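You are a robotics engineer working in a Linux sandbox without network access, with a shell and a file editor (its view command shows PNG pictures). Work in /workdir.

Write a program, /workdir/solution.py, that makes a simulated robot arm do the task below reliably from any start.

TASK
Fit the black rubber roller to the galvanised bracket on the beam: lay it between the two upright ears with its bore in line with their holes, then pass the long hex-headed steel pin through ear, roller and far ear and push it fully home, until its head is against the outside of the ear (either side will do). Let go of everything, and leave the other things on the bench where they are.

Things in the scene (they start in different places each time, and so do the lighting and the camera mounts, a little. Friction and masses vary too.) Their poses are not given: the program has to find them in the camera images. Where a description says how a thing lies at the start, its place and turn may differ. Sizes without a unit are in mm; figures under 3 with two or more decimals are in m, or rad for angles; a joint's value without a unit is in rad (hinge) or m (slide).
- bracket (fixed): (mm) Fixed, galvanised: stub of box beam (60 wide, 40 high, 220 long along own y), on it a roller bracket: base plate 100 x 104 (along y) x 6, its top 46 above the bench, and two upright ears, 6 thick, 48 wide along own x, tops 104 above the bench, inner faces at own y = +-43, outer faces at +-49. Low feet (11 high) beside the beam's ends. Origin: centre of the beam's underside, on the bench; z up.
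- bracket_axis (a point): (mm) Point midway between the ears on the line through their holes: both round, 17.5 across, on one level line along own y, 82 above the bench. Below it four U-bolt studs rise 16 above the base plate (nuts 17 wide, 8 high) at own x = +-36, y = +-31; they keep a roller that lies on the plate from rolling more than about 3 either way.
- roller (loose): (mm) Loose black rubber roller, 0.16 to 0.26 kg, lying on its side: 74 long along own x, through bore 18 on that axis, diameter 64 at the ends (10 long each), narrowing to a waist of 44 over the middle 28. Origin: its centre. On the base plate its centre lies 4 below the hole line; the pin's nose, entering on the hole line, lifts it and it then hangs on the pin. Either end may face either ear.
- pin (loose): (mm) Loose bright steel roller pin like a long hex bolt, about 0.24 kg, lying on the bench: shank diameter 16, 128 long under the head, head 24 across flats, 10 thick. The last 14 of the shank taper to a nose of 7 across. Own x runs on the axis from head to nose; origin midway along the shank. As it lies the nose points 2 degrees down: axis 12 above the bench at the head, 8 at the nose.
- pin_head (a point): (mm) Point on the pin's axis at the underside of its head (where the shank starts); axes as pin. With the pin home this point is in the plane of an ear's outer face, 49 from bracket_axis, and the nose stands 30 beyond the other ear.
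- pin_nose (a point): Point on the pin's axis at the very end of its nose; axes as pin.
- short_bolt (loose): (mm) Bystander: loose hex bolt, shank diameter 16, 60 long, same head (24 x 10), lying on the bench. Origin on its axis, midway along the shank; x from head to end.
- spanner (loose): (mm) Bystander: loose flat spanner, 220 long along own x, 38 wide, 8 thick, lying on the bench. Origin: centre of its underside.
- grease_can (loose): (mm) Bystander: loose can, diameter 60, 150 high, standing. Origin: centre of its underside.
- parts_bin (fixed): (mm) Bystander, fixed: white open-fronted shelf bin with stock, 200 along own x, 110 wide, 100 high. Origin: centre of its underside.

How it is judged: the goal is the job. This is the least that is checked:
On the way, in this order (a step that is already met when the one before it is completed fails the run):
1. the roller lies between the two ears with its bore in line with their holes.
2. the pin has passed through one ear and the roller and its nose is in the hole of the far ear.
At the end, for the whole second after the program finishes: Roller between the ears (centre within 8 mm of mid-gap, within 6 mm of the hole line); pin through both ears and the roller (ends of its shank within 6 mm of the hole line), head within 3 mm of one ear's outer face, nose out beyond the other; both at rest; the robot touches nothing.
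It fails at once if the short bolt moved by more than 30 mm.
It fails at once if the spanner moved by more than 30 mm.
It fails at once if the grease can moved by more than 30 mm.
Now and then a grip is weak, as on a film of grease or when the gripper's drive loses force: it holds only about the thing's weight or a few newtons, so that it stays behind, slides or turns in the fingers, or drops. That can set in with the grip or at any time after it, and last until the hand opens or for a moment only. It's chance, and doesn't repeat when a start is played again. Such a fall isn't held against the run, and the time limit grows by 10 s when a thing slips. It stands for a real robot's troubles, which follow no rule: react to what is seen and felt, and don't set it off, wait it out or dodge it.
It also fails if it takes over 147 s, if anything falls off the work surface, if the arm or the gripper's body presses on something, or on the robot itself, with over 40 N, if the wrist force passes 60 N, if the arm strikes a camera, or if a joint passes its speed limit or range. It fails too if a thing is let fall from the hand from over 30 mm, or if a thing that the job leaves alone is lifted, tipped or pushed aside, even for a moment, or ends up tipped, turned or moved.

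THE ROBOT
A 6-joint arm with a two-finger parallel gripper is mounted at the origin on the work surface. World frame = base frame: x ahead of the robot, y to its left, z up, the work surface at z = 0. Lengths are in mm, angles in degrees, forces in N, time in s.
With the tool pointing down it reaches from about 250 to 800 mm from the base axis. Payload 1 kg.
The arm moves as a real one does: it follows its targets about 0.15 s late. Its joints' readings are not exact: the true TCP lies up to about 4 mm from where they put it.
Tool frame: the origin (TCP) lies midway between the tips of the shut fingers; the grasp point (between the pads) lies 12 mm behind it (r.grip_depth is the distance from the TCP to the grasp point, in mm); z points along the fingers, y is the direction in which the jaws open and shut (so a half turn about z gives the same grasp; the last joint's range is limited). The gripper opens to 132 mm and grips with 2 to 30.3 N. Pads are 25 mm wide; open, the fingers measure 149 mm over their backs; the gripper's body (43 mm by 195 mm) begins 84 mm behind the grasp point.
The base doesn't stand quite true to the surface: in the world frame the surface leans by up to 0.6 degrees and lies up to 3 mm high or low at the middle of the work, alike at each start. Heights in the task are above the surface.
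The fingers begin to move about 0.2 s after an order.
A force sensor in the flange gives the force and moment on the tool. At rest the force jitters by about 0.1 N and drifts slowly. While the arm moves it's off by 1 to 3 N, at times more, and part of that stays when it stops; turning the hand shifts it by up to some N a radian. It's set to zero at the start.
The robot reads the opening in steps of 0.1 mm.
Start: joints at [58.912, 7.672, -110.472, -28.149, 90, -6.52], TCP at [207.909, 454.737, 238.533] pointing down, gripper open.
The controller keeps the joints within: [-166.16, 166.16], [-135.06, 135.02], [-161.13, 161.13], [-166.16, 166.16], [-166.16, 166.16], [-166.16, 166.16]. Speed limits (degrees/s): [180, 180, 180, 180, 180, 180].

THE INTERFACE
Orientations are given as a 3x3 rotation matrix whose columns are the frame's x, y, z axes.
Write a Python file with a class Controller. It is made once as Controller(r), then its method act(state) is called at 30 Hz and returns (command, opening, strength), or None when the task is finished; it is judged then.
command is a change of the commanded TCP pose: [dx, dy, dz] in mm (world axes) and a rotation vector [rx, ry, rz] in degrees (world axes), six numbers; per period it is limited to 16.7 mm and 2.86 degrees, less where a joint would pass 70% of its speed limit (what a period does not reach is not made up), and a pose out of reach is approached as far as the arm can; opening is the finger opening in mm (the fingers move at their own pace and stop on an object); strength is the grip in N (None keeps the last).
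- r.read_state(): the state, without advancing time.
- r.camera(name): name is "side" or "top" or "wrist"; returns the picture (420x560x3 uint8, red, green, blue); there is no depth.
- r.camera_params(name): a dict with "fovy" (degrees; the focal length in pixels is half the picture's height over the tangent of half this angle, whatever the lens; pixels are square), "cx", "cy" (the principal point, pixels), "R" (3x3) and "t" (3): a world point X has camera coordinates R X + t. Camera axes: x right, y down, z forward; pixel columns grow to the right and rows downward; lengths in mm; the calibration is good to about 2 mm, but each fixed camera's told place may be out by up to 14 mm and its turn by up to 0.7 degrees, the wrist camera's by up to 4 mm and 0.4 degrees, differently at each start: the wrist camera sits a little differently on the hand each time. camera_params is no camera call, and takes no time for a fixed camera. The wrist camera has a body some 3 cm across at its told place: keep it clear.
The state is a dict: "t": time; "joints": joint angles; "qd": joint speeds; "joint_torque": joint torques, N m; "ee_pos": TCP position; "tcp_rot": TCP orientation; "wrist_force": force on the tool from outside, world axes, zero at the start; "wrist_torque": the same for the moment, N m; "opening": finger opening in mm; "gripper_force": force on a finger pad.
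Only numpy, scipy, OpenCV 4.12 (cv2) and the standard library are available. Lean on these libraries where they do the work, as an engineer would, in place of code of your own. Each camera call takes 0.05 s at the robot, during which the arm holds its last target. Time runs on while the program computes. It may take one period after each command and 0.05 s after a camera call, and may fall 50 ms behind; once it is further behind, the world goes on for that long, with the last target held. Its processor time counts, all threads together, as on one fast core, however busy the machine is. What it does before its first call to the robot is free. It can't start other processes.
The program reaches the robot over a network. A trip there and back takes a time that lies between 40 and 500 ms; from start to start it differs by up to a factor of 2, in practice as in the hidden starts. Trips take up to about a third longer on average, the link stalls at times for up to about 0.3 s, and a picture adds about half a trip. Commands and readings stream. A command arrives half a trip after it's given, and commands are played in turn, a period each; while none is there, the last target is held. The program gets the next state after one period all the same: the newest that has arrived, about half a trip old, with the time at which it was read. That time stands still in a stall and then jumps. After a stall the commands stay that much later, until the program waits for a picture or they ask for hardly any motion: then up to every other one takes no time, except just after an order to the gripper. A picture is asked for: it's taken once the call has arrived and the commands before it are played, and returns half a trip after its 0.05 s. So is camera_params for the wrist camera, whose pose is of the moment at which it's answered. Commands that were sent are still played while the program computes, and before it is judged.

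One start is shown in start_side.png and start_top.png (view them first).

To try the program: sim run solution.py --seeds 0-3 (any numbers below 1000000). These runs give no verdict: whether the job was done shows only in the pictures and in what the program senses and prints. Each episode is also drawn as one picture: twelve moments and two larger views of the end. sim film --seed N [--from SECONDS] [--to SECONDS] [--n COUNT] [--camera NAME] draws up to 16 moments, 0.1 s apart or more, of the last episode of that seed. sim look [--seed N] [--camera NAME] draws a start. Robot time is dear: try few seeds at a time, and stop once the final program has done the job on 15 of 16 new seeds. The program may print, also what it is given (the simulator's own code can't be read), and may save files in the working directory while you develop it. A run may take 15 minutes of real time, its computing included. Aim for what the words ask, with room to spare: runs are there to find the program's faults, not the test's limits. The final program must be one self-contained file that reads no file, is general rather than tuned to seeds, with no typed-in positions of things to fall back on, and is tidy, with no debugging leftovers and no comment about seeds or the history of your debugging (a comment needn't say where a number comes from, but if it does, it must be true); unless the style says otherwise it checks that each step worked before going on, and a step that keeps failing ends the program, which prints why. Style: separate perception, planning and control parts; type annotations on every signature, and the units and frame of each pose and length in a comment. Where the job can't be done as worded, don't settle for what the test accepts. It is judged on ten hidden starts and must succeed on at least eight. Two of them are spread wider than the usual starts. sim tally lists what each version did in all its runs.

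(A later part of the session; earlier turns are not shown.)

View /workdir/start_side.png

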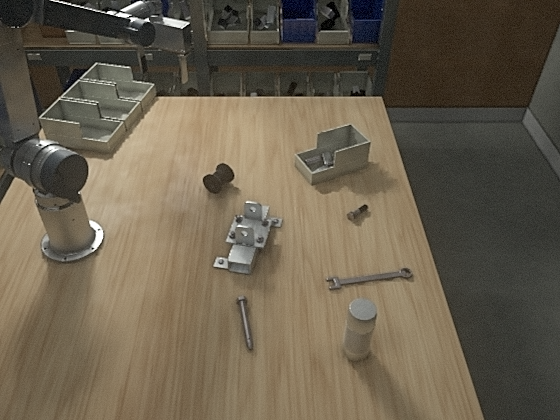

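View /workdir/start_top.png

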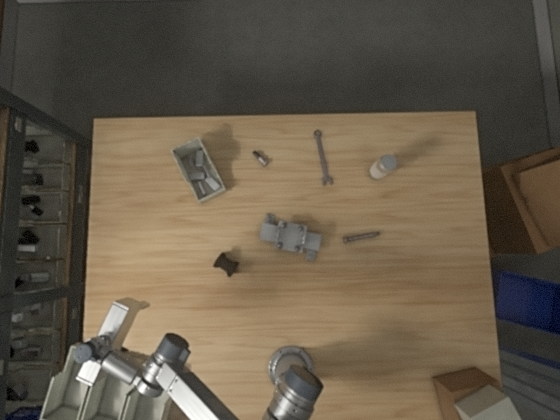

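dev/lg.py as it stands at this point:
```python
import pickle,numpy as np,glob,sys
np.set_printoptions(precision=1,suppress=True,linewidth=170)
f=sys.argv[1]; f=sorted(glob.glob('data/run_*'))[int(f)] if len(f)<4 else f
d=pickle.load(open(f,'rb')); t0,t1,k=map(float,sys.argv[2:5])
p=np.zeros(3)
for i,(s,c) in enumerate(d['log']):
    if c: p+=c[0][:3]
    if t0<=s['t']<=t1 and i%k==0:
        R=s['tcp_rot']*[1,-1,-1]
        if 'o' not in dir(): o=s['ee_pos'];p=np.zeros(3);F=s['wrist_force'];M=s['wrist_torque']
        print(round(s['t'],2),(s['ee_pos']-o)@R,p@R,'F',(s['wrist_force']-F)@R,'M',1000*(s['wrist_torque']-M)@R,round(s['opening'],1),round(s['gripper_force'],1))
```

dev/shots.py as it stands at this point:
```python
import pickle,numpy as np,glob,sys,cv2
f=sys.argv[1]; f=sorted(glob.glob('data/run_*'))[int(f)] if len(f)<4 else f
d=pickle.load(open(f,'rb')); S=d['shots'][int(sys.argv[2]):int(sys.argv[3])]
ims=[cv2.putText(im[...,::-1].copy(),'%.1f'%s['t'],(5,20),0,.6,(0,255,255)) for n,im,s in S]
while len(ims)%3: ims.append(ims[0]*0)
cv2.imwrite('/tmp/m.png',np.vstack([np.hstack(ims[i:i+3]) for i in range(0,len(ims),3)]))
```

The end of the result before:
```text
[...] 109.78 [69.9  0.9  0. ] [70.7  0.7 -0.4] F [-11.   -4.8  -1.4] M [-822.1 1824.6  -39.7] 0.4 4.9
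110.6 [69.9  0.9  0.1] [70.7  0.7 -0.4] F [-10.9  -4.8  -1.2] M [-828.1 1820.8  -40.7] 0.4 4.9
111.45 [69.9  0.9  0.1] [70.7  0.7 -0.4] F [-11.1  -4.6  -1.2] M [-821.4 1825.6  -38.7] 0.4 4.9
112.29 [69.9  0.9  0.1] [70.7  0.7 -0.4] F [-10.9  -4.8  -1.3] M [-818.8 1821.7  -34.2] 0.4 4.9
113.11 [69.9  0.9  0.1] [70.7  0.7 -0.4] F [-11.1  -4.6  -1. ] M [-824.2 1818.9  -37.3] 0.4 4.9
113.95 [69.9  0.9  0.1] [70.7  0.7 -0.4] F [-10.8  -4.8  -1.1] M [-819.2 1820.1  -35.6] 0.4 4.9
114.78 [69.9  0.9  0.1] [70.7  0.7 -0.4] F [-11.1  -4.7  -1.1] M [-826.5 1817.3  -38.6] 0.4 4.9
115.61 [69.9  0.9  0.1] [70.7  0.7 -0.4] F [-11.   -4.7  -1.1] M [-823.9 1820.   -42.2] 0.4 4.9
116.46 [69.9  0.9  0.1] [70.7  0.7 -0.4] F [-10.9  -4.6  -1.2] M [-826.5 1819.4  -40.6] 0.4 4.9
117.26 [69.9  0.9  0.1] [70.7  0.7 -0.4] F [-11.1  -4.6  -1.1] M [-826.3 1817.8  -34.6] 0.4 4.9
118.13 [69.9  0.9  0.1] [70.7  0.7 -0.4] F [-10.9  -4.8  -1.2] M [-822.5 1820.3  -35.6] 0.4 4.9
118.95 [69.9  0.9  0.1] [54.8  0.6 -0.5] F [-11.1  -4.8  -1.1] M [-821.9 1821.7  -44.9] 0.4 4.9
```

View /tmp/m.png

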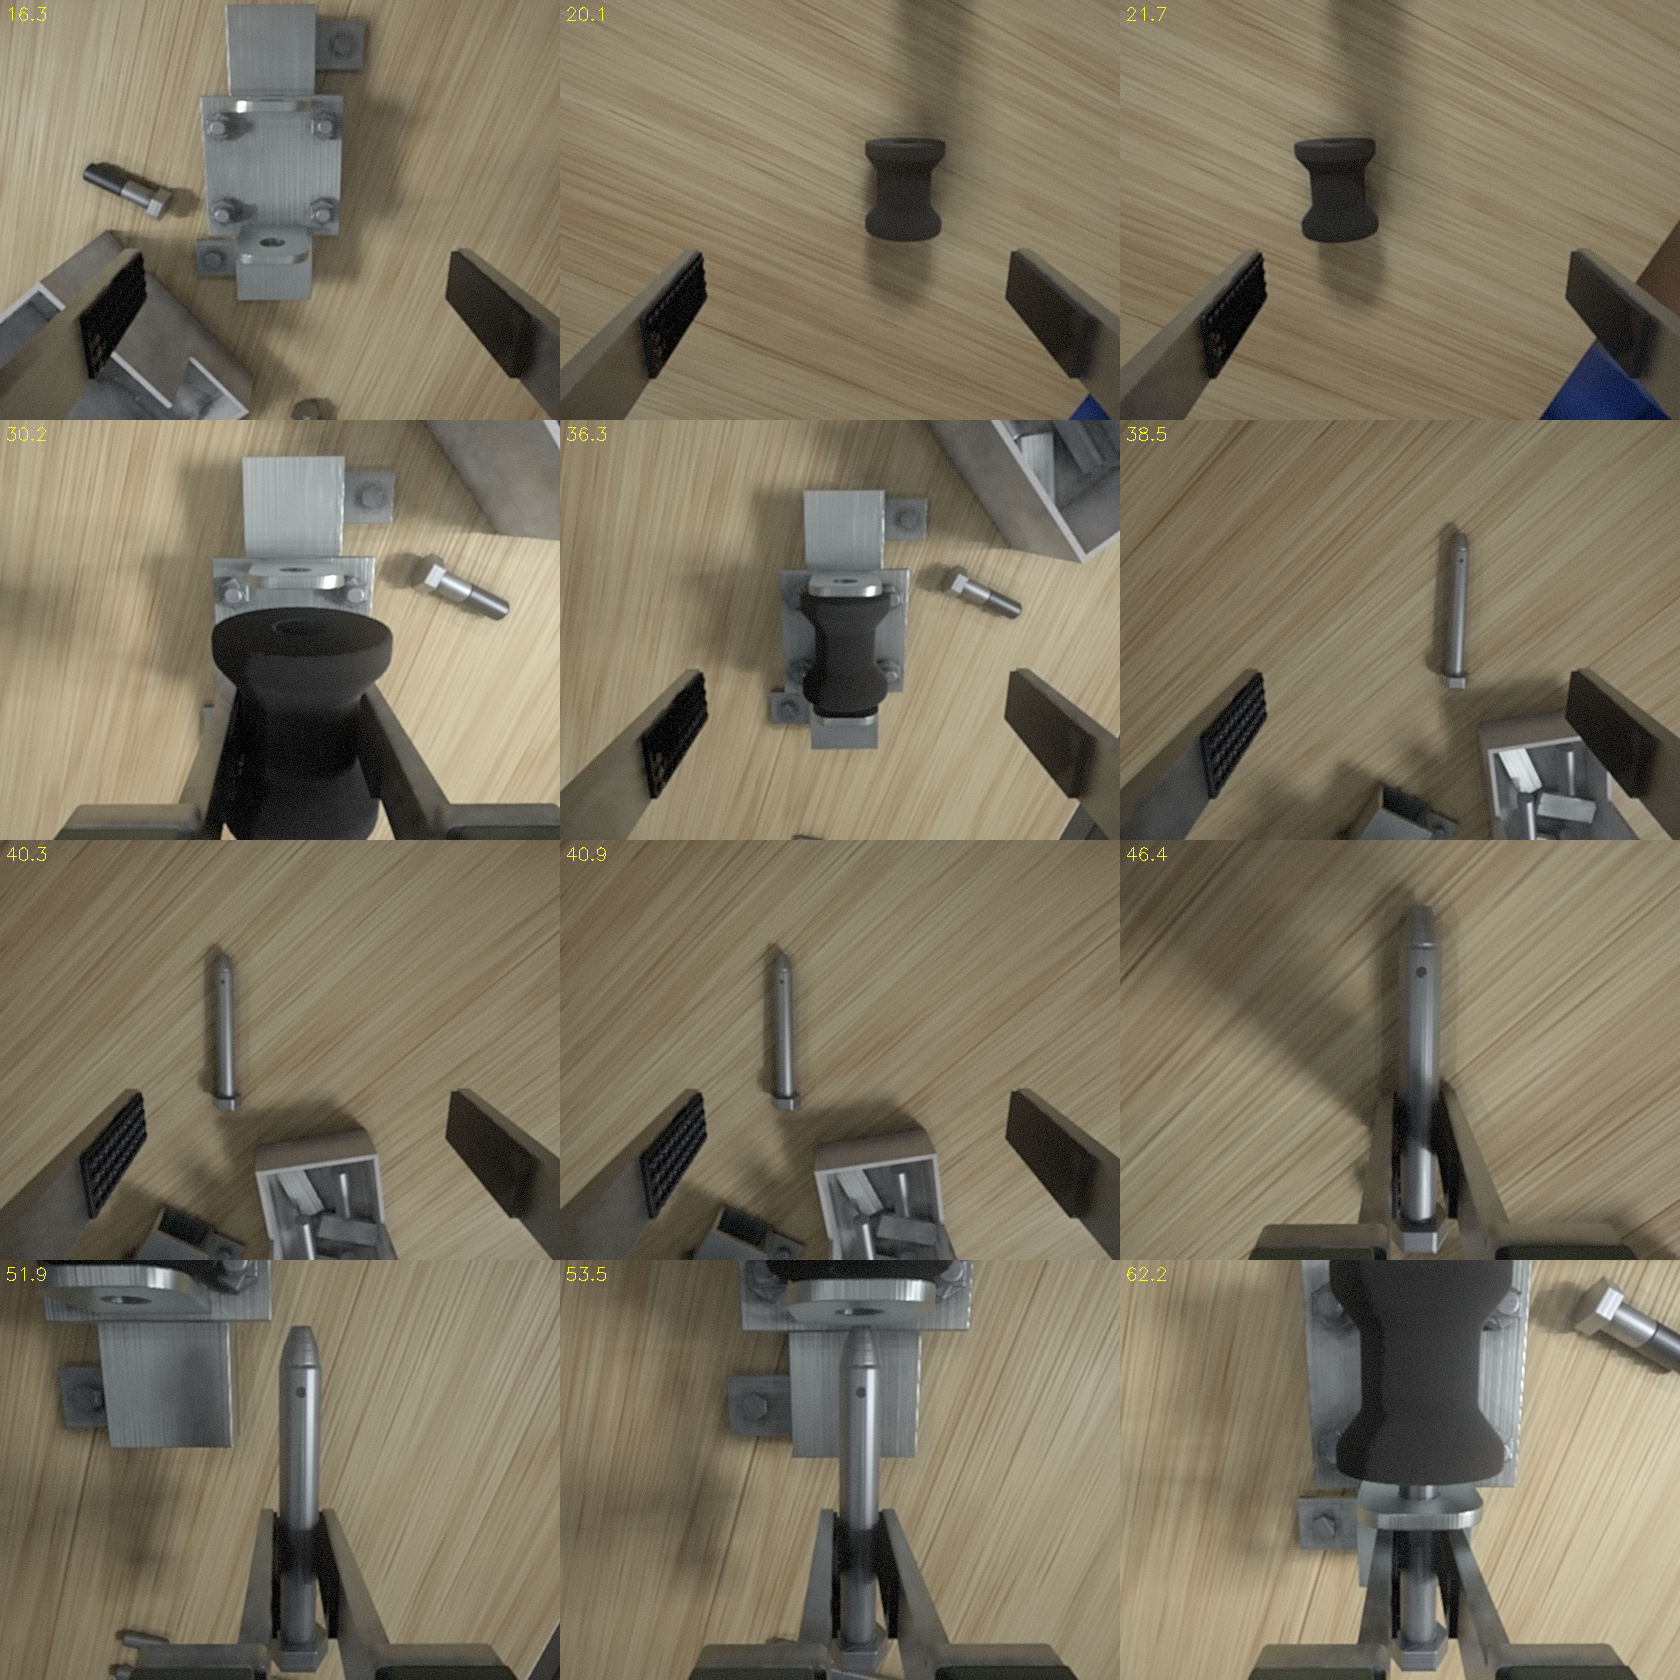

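```bash
cd /workdir; cat > dev/util.py <<'E'
import sys,glob,pickle,os
src=''.join(open(f).read() for f in sorted(glob.glob('/workdir/src/*.py')))
import types; M=types.ModuleType('M'); sys.modules['M']=M; exec(compile(src,'src','exec'),M.__dict__)
globals().update({k:v for k,v in M.__dict__.items() if not k.startswith('__')})
np.set_printoptions(precision=2,suppress=True,linewidth=170)
def load(f):
    f=sorted(glob.glob('data/run_*'))[f] if isinstance(f,int) else f
    return pickle.load(open(f,'rb'))
SH={s.name:s for s in (BRACKET,ROLLER,PIN)}
def draw(v,cam,things,k=2,gain=8):
    im=cv2.resize(v.image[...,::-1],None,fx=k,fy=k,interpolation=cv2.INTER_CUBIC)
    P=lambda a:tuple(((a+.5)*k-.5).round().astype(int))
    for e,T in things:
        u=cam.project(apply(T,e.points)); r=e.errors(cam,T)
        for a,n,d in zip(u,e.normals,r): cv2.line(im,P(a),P(a-n*d*gain),(0,0,255),1); im[min(P(a)[1],im.shape[0]-1),min(P(a)[0],im.shape[1]-1)]=(0,255,0)
    return im
E
cat > dev/t3.py <<'E'
import sys;sys.path.insert(0,'dev')
from util import *
d=load(-1); F=d['fits'][0]; vs=[View(*v) for v in F['views']]; cam=Camera(*F['cam'])
print('max F',max((norm(b[0]['wrist_force']-a[0]['wrist_force']),b[0]['t']) for a,b in zip(d['log'],d['log'][15:])))
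p=np.array([207.909,454.737,238.533]);ts=[];ps=[]
for s,c in d['log']:
    ts.append(s['t']);ps.append(p.copy())
    if c:p+=c[0][:3]
for n,im,s in d['shots']: print(round(s['t'],1),s['ee_pos']-ps[np.searchsorted(ts,s['t']-.05)],abs(s['qd']).max().round(2))
pe=M.pad_edges
M.pad_edges=lambda v,c,r: Edges(np.zeros((0,3)),np.zeros((0,2)),np.zeros((0,2)),0)
for sub in ([0,1,2,3,4,5],[0,2,5],[1,3,4]):
    f=fit([vs[i] for i in sub],cam,BRACKET,F['start'],F['spread'],(12,8,5,3,3),calibrate=True)
    print(f.frame[:3,3],f.frame[2,:2]*57.3,f.camera.mount[:3,3],Rotation.from_matrix((inv(cam.mount)@f.camera.mount)[:3,:3]).as_rotvec(degrees=True),round(f.camera.radial,4),f.support)
    if len(sub)==6: f0=f
f=f0
for v in vs:
    g=fit([v],f.camera,BRACKET,f.frame,(3,3,3,.05,.05,1),(3,3)); print((inv(f.frame)@g.frame)[:3,3],heading(g.frame)-heading(f.frame),g.support)
ims=[draw(v,f.camera,[(silhouette_edges(v,f.camera,BRACKET,f.frame,3),inv(v.carrier@f.camera.mount)@f.frame),(pe(v,f.camera,10),inv(f.camera.mount))],gain=5)[:800,140:1100] for v in vs]
cv2.imwrite('/tmp/m.png',np.vstack([np.hstack(ims[i:i+2]) for i in (0,2)]))
E
python3 dev/t3.py
```

View /tmp/m.png

```text
max F (np.float64(80.65679744652675), 45.8667)
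1.0 [-0.55 -0.33 -0.91] 0.1
4.5 [ 0.02  0.37 -0.34] 0.3
5.9 [ 0.56  0.01 -0.74] 0.7
6.6 [-0.02  0.02  0.06] 0.12
9.3 [0.26 0.24 0.16] 0.25
10.7 [ 0.8   0.04 -0.29] 0.96
11.5 [0.02 0.08 0.  ] 0.04
14.1 [-0.18 -0.84  0.94] 0.57
15.6 [-0.74 -0.57 -0.68] 0.93
16.3 [-0.06 -0.03 -0.77] 0.13
20.1 [0.06 1.14 0.46] 0.4
21.7 [ 0.   -0.47 -0.05] 0.38
30.2 [-0.02 -0.28  0.24] 0.07
36.3 [-0.24 -0.3  -0.66] 0.16
38.5 [-0.03 -0.72  0.37] 0.07
40.3 [-0.33 -0.37  0.21] 0.66
40.9 [ 0.21  0.48 -0.03] 0.1
46.4 [-0.32 -0.35 -1.43] 0.05
51.9 [0.58 0.12 0.44] 0.1
53.5 [ 0.01  0.19 -0.42] 0.18
62.2 [ 0.31 -0.4   0.3 ] 0.08
63.8 [-1.51  3.35 -1.2 ] 0.14
65.3 [-0.07 -0.02  0.16] 0.1
119.8 [-0.14  0.25 -0.6 ] 0.14
Traceback (most recent call last):
  File "/workdir/dev/t3.py", line 9, in <module>
    for n,im,s in d['shots']: print(round(s['t'],1),s['ee_pos']-ps[np.searchsorted(ts,s['t']-.05)],abs(s['qd']).max().round(2))
                                                                ~~^^^^^^^^^^^^^^^^^^^^^^^^^^^^^^^^
IndexError: list index out of range
```

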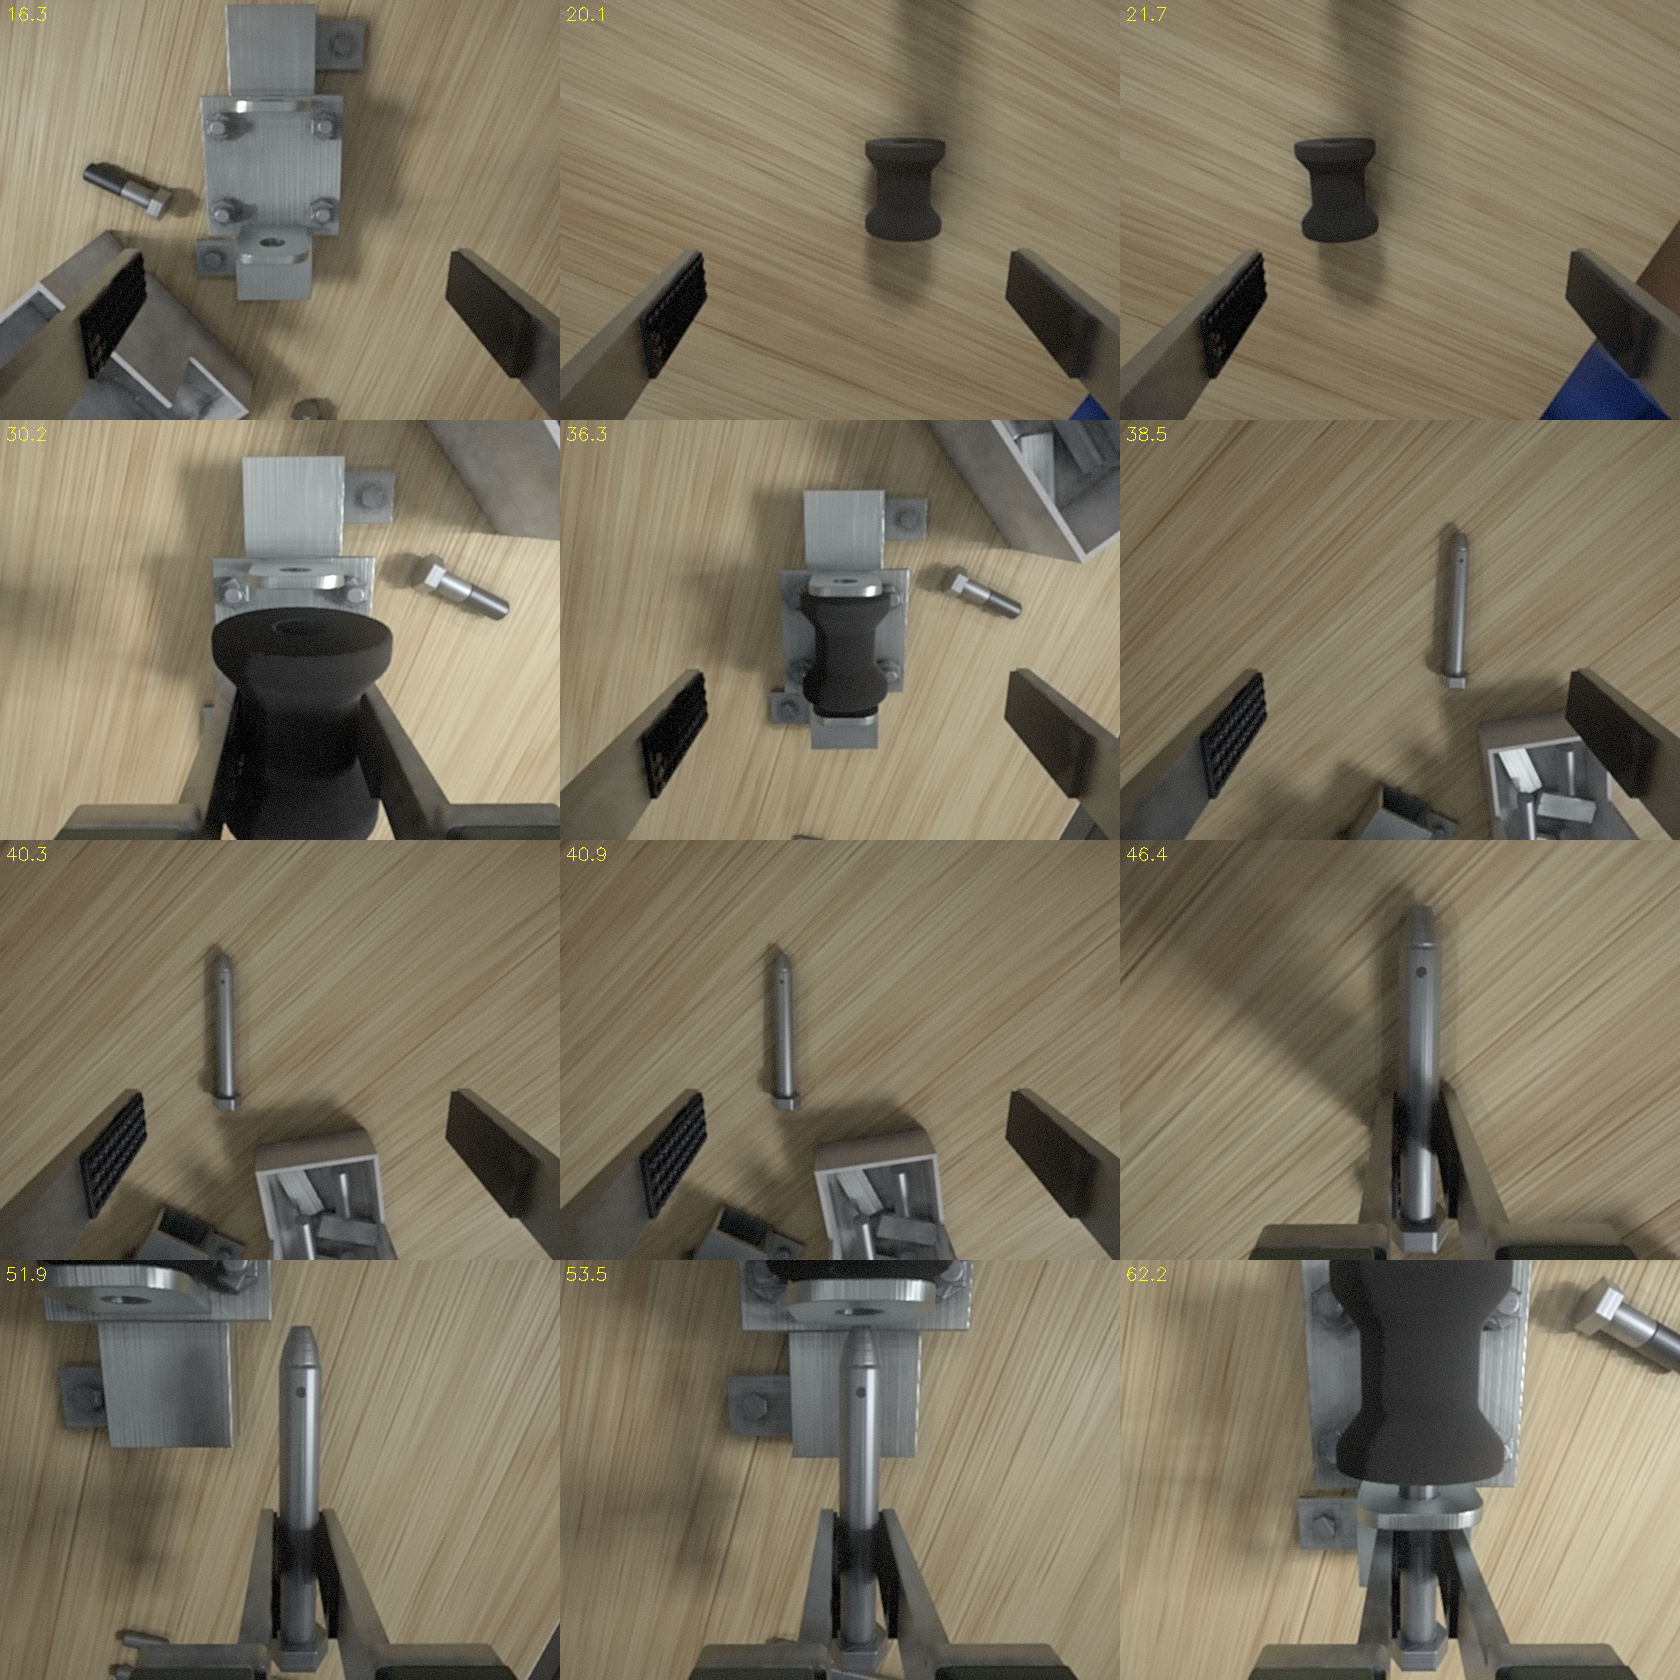

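```bash
cd /workdir; sed -i '/^for n,im,s in d/d' dev/t3.py; rm /tmp/m.png; python3 dev/t3.py
```

View /tmp/m.png

```text
max F (np.float64(80.65679744652675), 45.8667)
[642.74  78.16  -4.52] [-0.7   0.41] [  76.66   -7.21 -152.72] [-0.01 -0.09  0.11] -0.0411 0.8914185639229422
[643.01  78.07  -0.38] [-0.5   0.47] [  77.05   -7.98 -156.43] [-0.11  0.07 -0.01] -0.0435 0.9006514657980456
[641.24  77.77  -0.59] [-0.82  0.08] [  76.29   -7.54 -156.51] [ 0.03 -0.06  0.06] -0.0582 0.8867924528301887
[ 0.12 -0.11  0.24] -0.11631224715196353 0.921875
[-0.03 -0.16  0.81] -0.33454010648931387 0.8223684210526315
[ 0.13  0.25 -0.06] -0.12236964040328502 0.8923076923076924
[-0.06  0.41  0.61] 0.2197253944423494 0.9748743718592965
[-0.06  0.16 -1.08] 0.026295314127128933 0.8315217391304348
[ 0.01 -0.27 -0.26] 0.040897407671071306 0.96875
```

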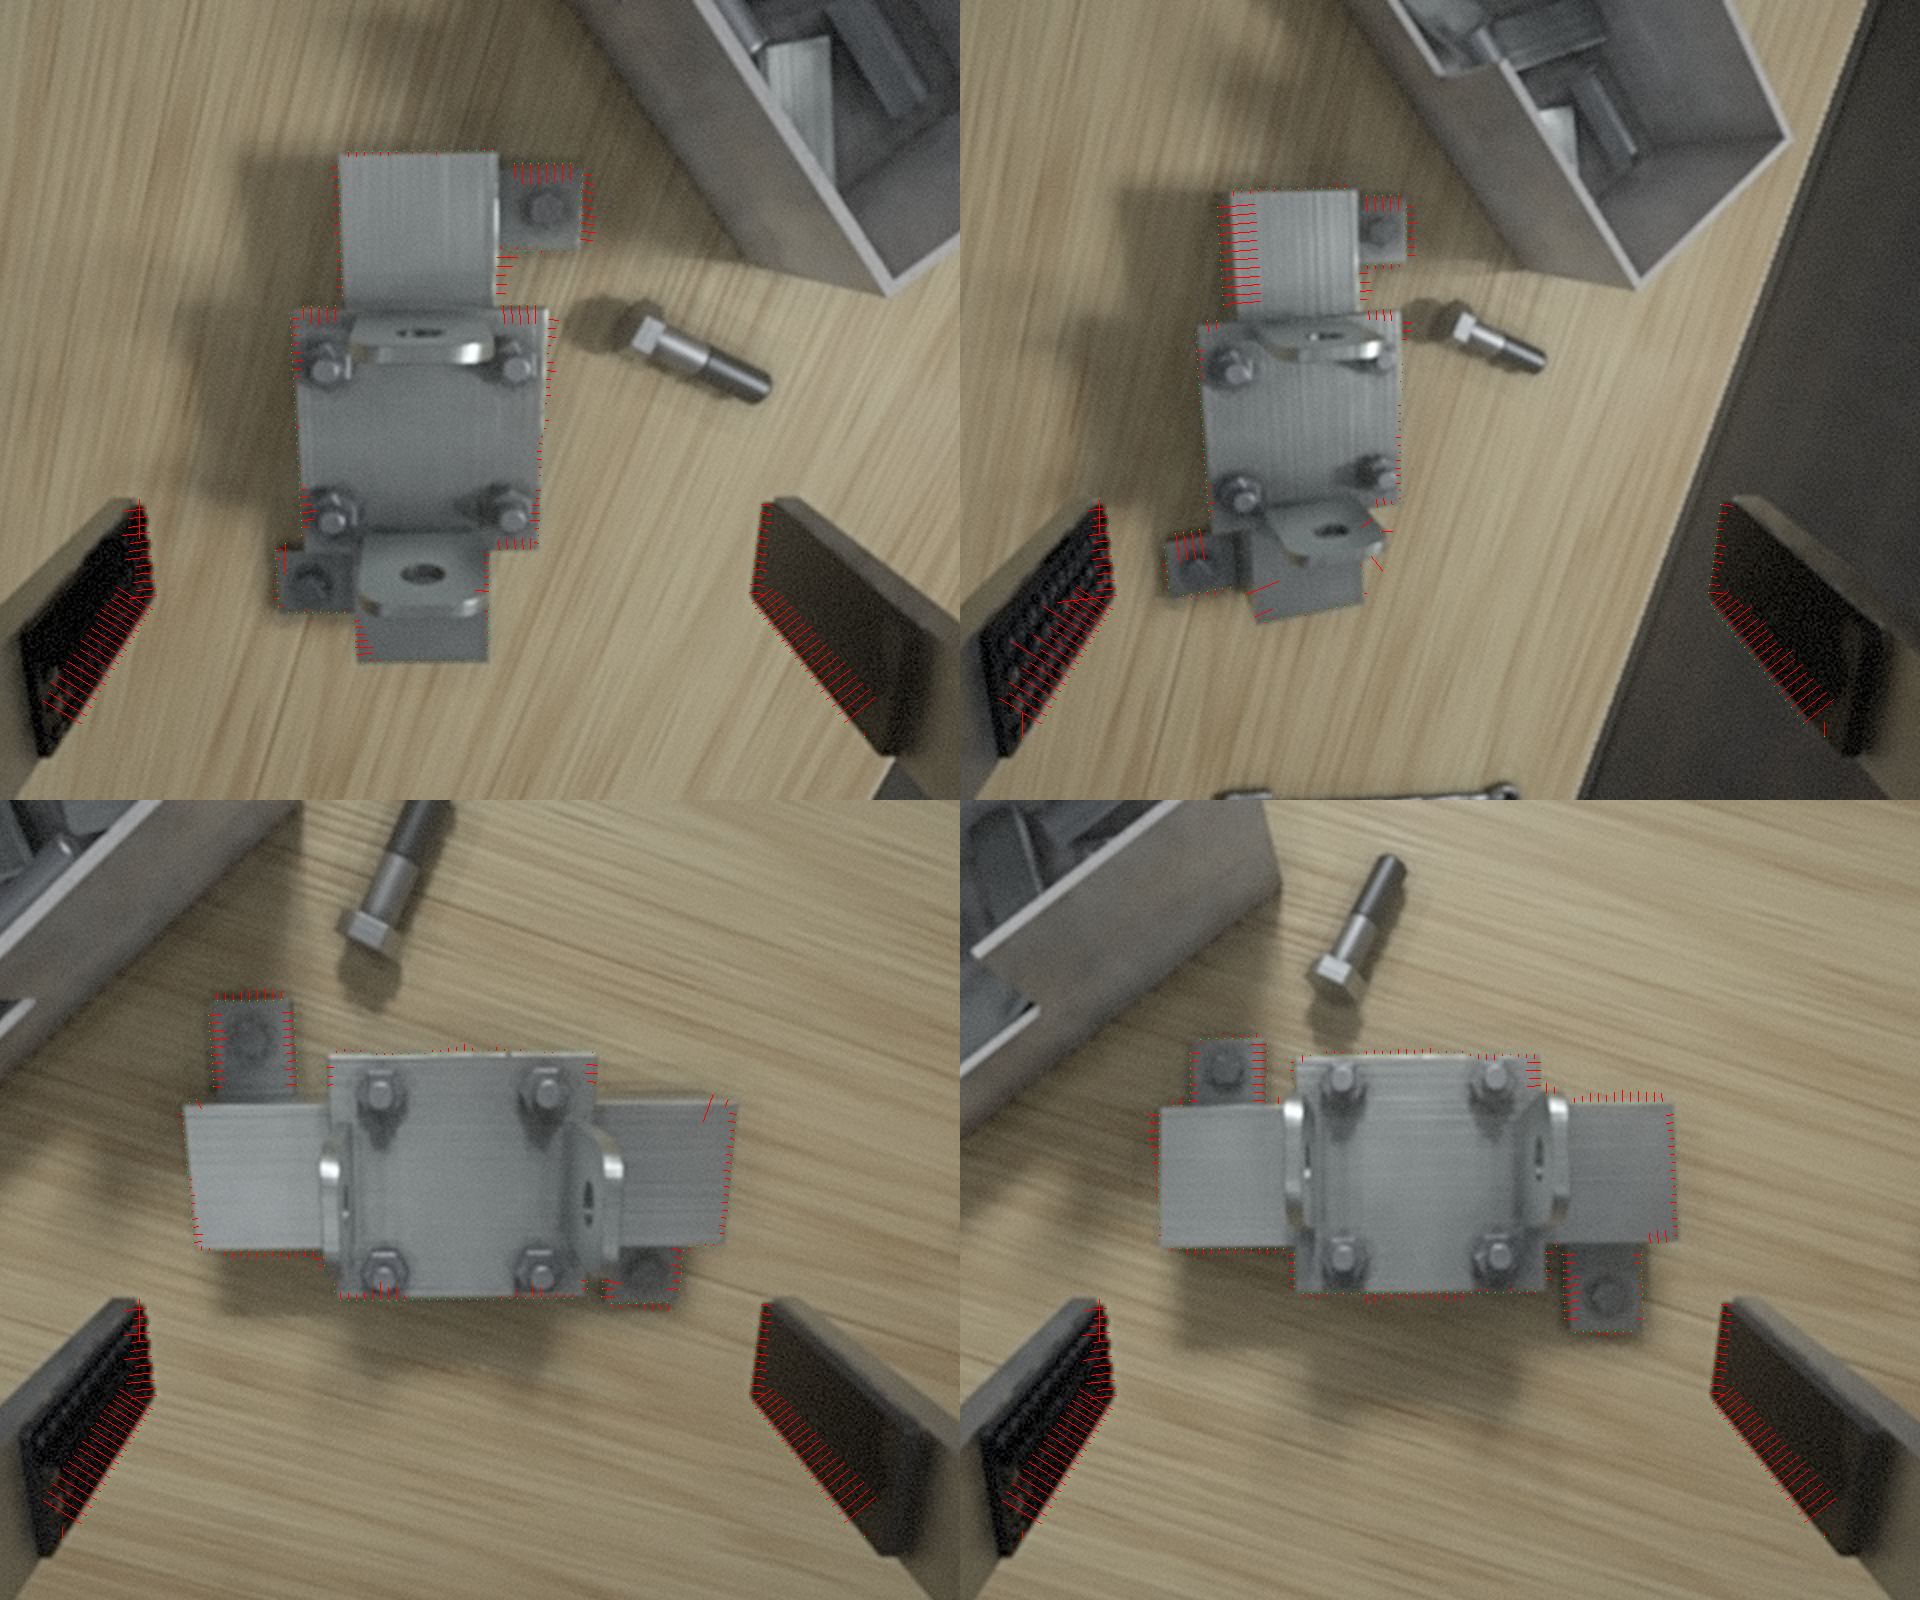

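```bash
cd /workdir; python3 dev/lg.py -1 30 35 5; cat > dev/t4.py <<'E'
import sys;sys.path.insert(0,'dev')
from util import *
d=load(-1); F=d['fits'][0]; vs=[View(*v) for v in F['views']]; cam=Camera(*F['cam'])
pe=M.pad_edges
M.pad_edges=lambda v,c,r: Edges(np.zeros((0,3)),np.zeros((0,2)),np.zeros((0,2)),0)
f=fit(vs,cam,BRACKET,F['start'],F['spread'],(12,8,5,3,3),calibrate=True)
for z in (-152.7,-154.5,-156.3):
    m=f.camera.mount.copy();m[2,3]=z;c=replace(f.camera,mount=m)
    v=vs[2]; e=pe(v,c,8)
    # back-project edges onto the plane of the pad face
    q=(e.seen-c.centre)/c.focal; q0=q.copy()
    for _ in range(5): q=q0/(1+c.radial*(q**2).sum(1,keepdims=True))
    r=np.c_[q,np.ones(len(q))]@m[:3,:3].T; y=np.sign(e.points[:,1])*v.opening/2; P=m[:3,3]+r*((y-m[1,3])/r[:,1])[:,None]
    for s in (-1,1):
        face=(abs(abs(e.points[:,1])-v.opening/2)<.01)&(np.sign(y)==s)
        a=face&(e.points[:,2]>-.1); b=face&(e.points[:,2]<-3)
        print(z,s,'tip z',np.median(P[a,2]).round(2),'back x',np.median(P[b,0]).round(2),np.polyfit(P[b,2],P[b,0],1)*[57,1])
for F in d['fits'][1:]: print(F['shape'],F['frame'][:3,3],F['support'],F['cpu'])
ims=[]
for F in [d['fits'][i] for i in (2,3,4,6,7,8)]:
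    v=View(*F['views'][-1]); c=Camera(*F['cam']); ims.append(draw(v,c,[(silhouette_edges(v,c,SH[F['shape']],F['frame'],3),inv(v.carrier@c.mount)@F['frame'])],gain=5)[:,300:900])
cv2.imwrite('/tmp/m.png',np.vstack([np.hstack(ims[i:i+3]) for i in (0,3)]))
E
rm /tmp/m.png; python3 dev/t4.py
```

View /tmp/m.png

```text
30.36 [0. 0. 0.] [0. 0. 0.] F [0. 0. 0.] M [0. 0. 0.] 43.1 30.0
30.59 [ 0.3 -0.1 -0. ] [ -0.1  -0.2 -13. ] F [-0.2 -0.   0. ] M [-5.6  0.1 -4.1] 43.1 30.0
30.74 [ 0.5 -0.1 -0.2] [ -0.2  -0.4 -28.9] F [0.1 0.1 0.2] M [-2.5  3.2 -6. ] 43.1 30.0
30.9 [ 0.1 -1.1 -3.2] [ -0.3  -0.5 -44. ] F [-0.2  0.   0.9] M [  0.9  -1.9 -11.7] 43.1 30.0
31.09 [ -0.   -1.6 -16.3] [ -0.3  -0.6 -54.9] F [ 0.4 -0.9  0.4] M [  3.4 -16.5  -9.6] 43.1 30.0
31.19 [  0.1  -0.9 -26.5] [ -0.4  -0.7 -58. ] F [ 0.6 -0.7  0.7] M [  0.6 -18.7  -4.7] 43.1 30.0
31.38 [  0.1  -0.8 -44.2] [ -0.4  -0.8 -58. ] F [ 0.2 -0.4  1.6] M [ -4.9  -9.7 -12.7] 43.1 30.0
31.58 [  0.1  -0.7 -59.7] [ -0.4  -0.8 -58. ] F [ 0.2 -0.2  0. ] M [  0.9 -19.2  -0.3] 43.1 30.0
31.74 [  0.1  -0.8 -64.4] [ -0.4  -0.8 -58. ] F [0.2 0.1 0.4] M [  1.  -16.7   0.9] 43.1 30.0
31.92 [  0.1  -1.  -64.4] [ -0.4  -0.7 -58.2] F [ 0.5 -0.   0.4] M [ 5.  -5.9 -1. ] 43.1 30.0
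32.02 [  0.   -1.1 -64.4] [ -0.5  -0.6 -59.3] F [ 0.5 -0.   0.2] M [  3.8 -10.3   0.9] 43.1 30.0
32.23 [  0.   -1.1 -64.4] [ -0.5  -0.6 -60.4] F [0.4 0.1 0.6] M [-1.5  1.9 -7.8] 43.1 30.0
32.42 [  0.  -1. -65.] [ -0.6  -0.6 -61.4] F [0.8 0.  0.5] M [-1.8 -7.7 -3.8] 43.1 30.0
32.57 [  0.1  -0.8 -66.1] [ -0.7  -0.6 -62.5] F [0.3 0.1 0.5] M [ 9.3 -8.4 -3.4] 43.1 30.0
32.75 [  0.1  -0.9 -67.1] [ -0.7  -0.6 -63.6] F [0.2 0.5 1. ] M [ -7.4 -14.1   0.1] 43.1 30.0
32.92 [  0.1  -0.8 -68.1] [ -0.8  -0.5 -64.6] F [ 0.1 -0.1  0.9] M [-6.8 -8.3 -3.2] 43.1 30.0
33.08 [  0.1  -0.8 -69.1] [ -0.8  -0.5 -65.4] F [0.1 0.3 0.8] M [ -4.6 -13.4  -0.7] 43.1 30.0
33.24 [  0.1  -0.8 -70.2] [ -0.9  -0.5 -66.4] F [0.1 0.2 1.1] M [-3.5 -9.7 -2.6] 43.1 30.0
33.42 [  0.1  -0.8 -71.3] [ -0.9  -0.5 -66.4] F [0.3 0.1 0.6] M [-3.7 -5.2 -2.7] 43.1 30.0
33.58 [  0.1  -0.8 -72.2] [ -0.9  -0.5 -66.4] F [0.4 0.3 0.7] M [ 2.9 -9.1 -0.1] 43.1 30.0
33.71 [  0.1  -0.8 -72.9] [ -0.9  -0.5 -66.4] F [ 0.5 -0.3  0.4] M [-3.3 -4.2 -2.9] 43.1 30.0
33.91 [ -0.6  -0.6 -73.1] [ -0.9  -0.5 -66.4] F [0.2 0.1 0.5] M [ 0.9 -6.6  0.8] 43.1 30.0
34.08 [ -0.7  -0.6 -73.1] [ -0.9  -0.5 -66.4] F [0.2 0.  0.3] M [ 5.4 -3.7 -3.7] 43.1 30.0
34.24 [ -0.8  -0.8 -72.8] [ -0.9  -0.4 -66.4] F [0.2 0.2 3.1] M [  4.5 -20.4   0.5] 54.4 0.0
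34.35 [ -0.8  -0.8 -72.9] [ -0.9  -0.4 -63.9] F [-0.2 -0.1  2.9] M [  1.2 -17.4  -0.7] 61.3 0.0
34.51 [ -0.7  -0.8 -72.8] [ -0.7  -0.2 -40.9] F [ 0.1 -0.   3.1] M [ -2.3 -17.7  -4.6] 62.0 0.0
34.74 [ -0.8  -0.8 -72.8] [-0.5  0.1 -3.9] F [ 0.3 -0.   3.1] M [ 1.2 -9.  -3.8] 62.0 0.0
34.9 [ -0.3   0.8 -71.2] [-0.1  0.7 34.5] F [-1.  -0.5  1.1] M [  0.8  -4.7 -18.8] 62.0 0.0
-152.7 -1 tip z -2.43 back x -9.56 [ 0.17 -9.49]
-152.7 1 tip z -1.16 back x -10.43 [ -0.57 -10.68]
-154.5 -1 tip z -4.45 back x -9.57 [ 0.2  -9.47]
-154.5 1 tip z -2.94 back x -10.47 [ -0.59 -10.72]
-156.3 -1 tip z -6.22 back x -9.54 [ 0.23 -9.43]
-156.3 1 tip z -4.75 back x -10.48 [ -0.48 -10.68]
roller [ 476.9  -451.75   23.34] 0.9625 0.01600135199999997
roller [ 477.16 -450.84   26.28] 0.98125 0.02626379099999987
roller [645.3   75.22 141.81] 0.9565217391304348 0.01718143400000005
roller [645.14  74.56  69.3 ] 0.3541666666666667 0.018757434999999933
pin [488.33 354.23   2.3 ] 0.6493506493506493 0.015962492000000106
pin [488.87 354.04   1.78] 0.7870967741935484 0.026591071000000133
pin [490.81 352.62   2.15] 0.5274725274725275 0.011983038999999973
pin [740.89 -21.35  72.7 ] 0.8131868131868132 0.013917489999999866
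```

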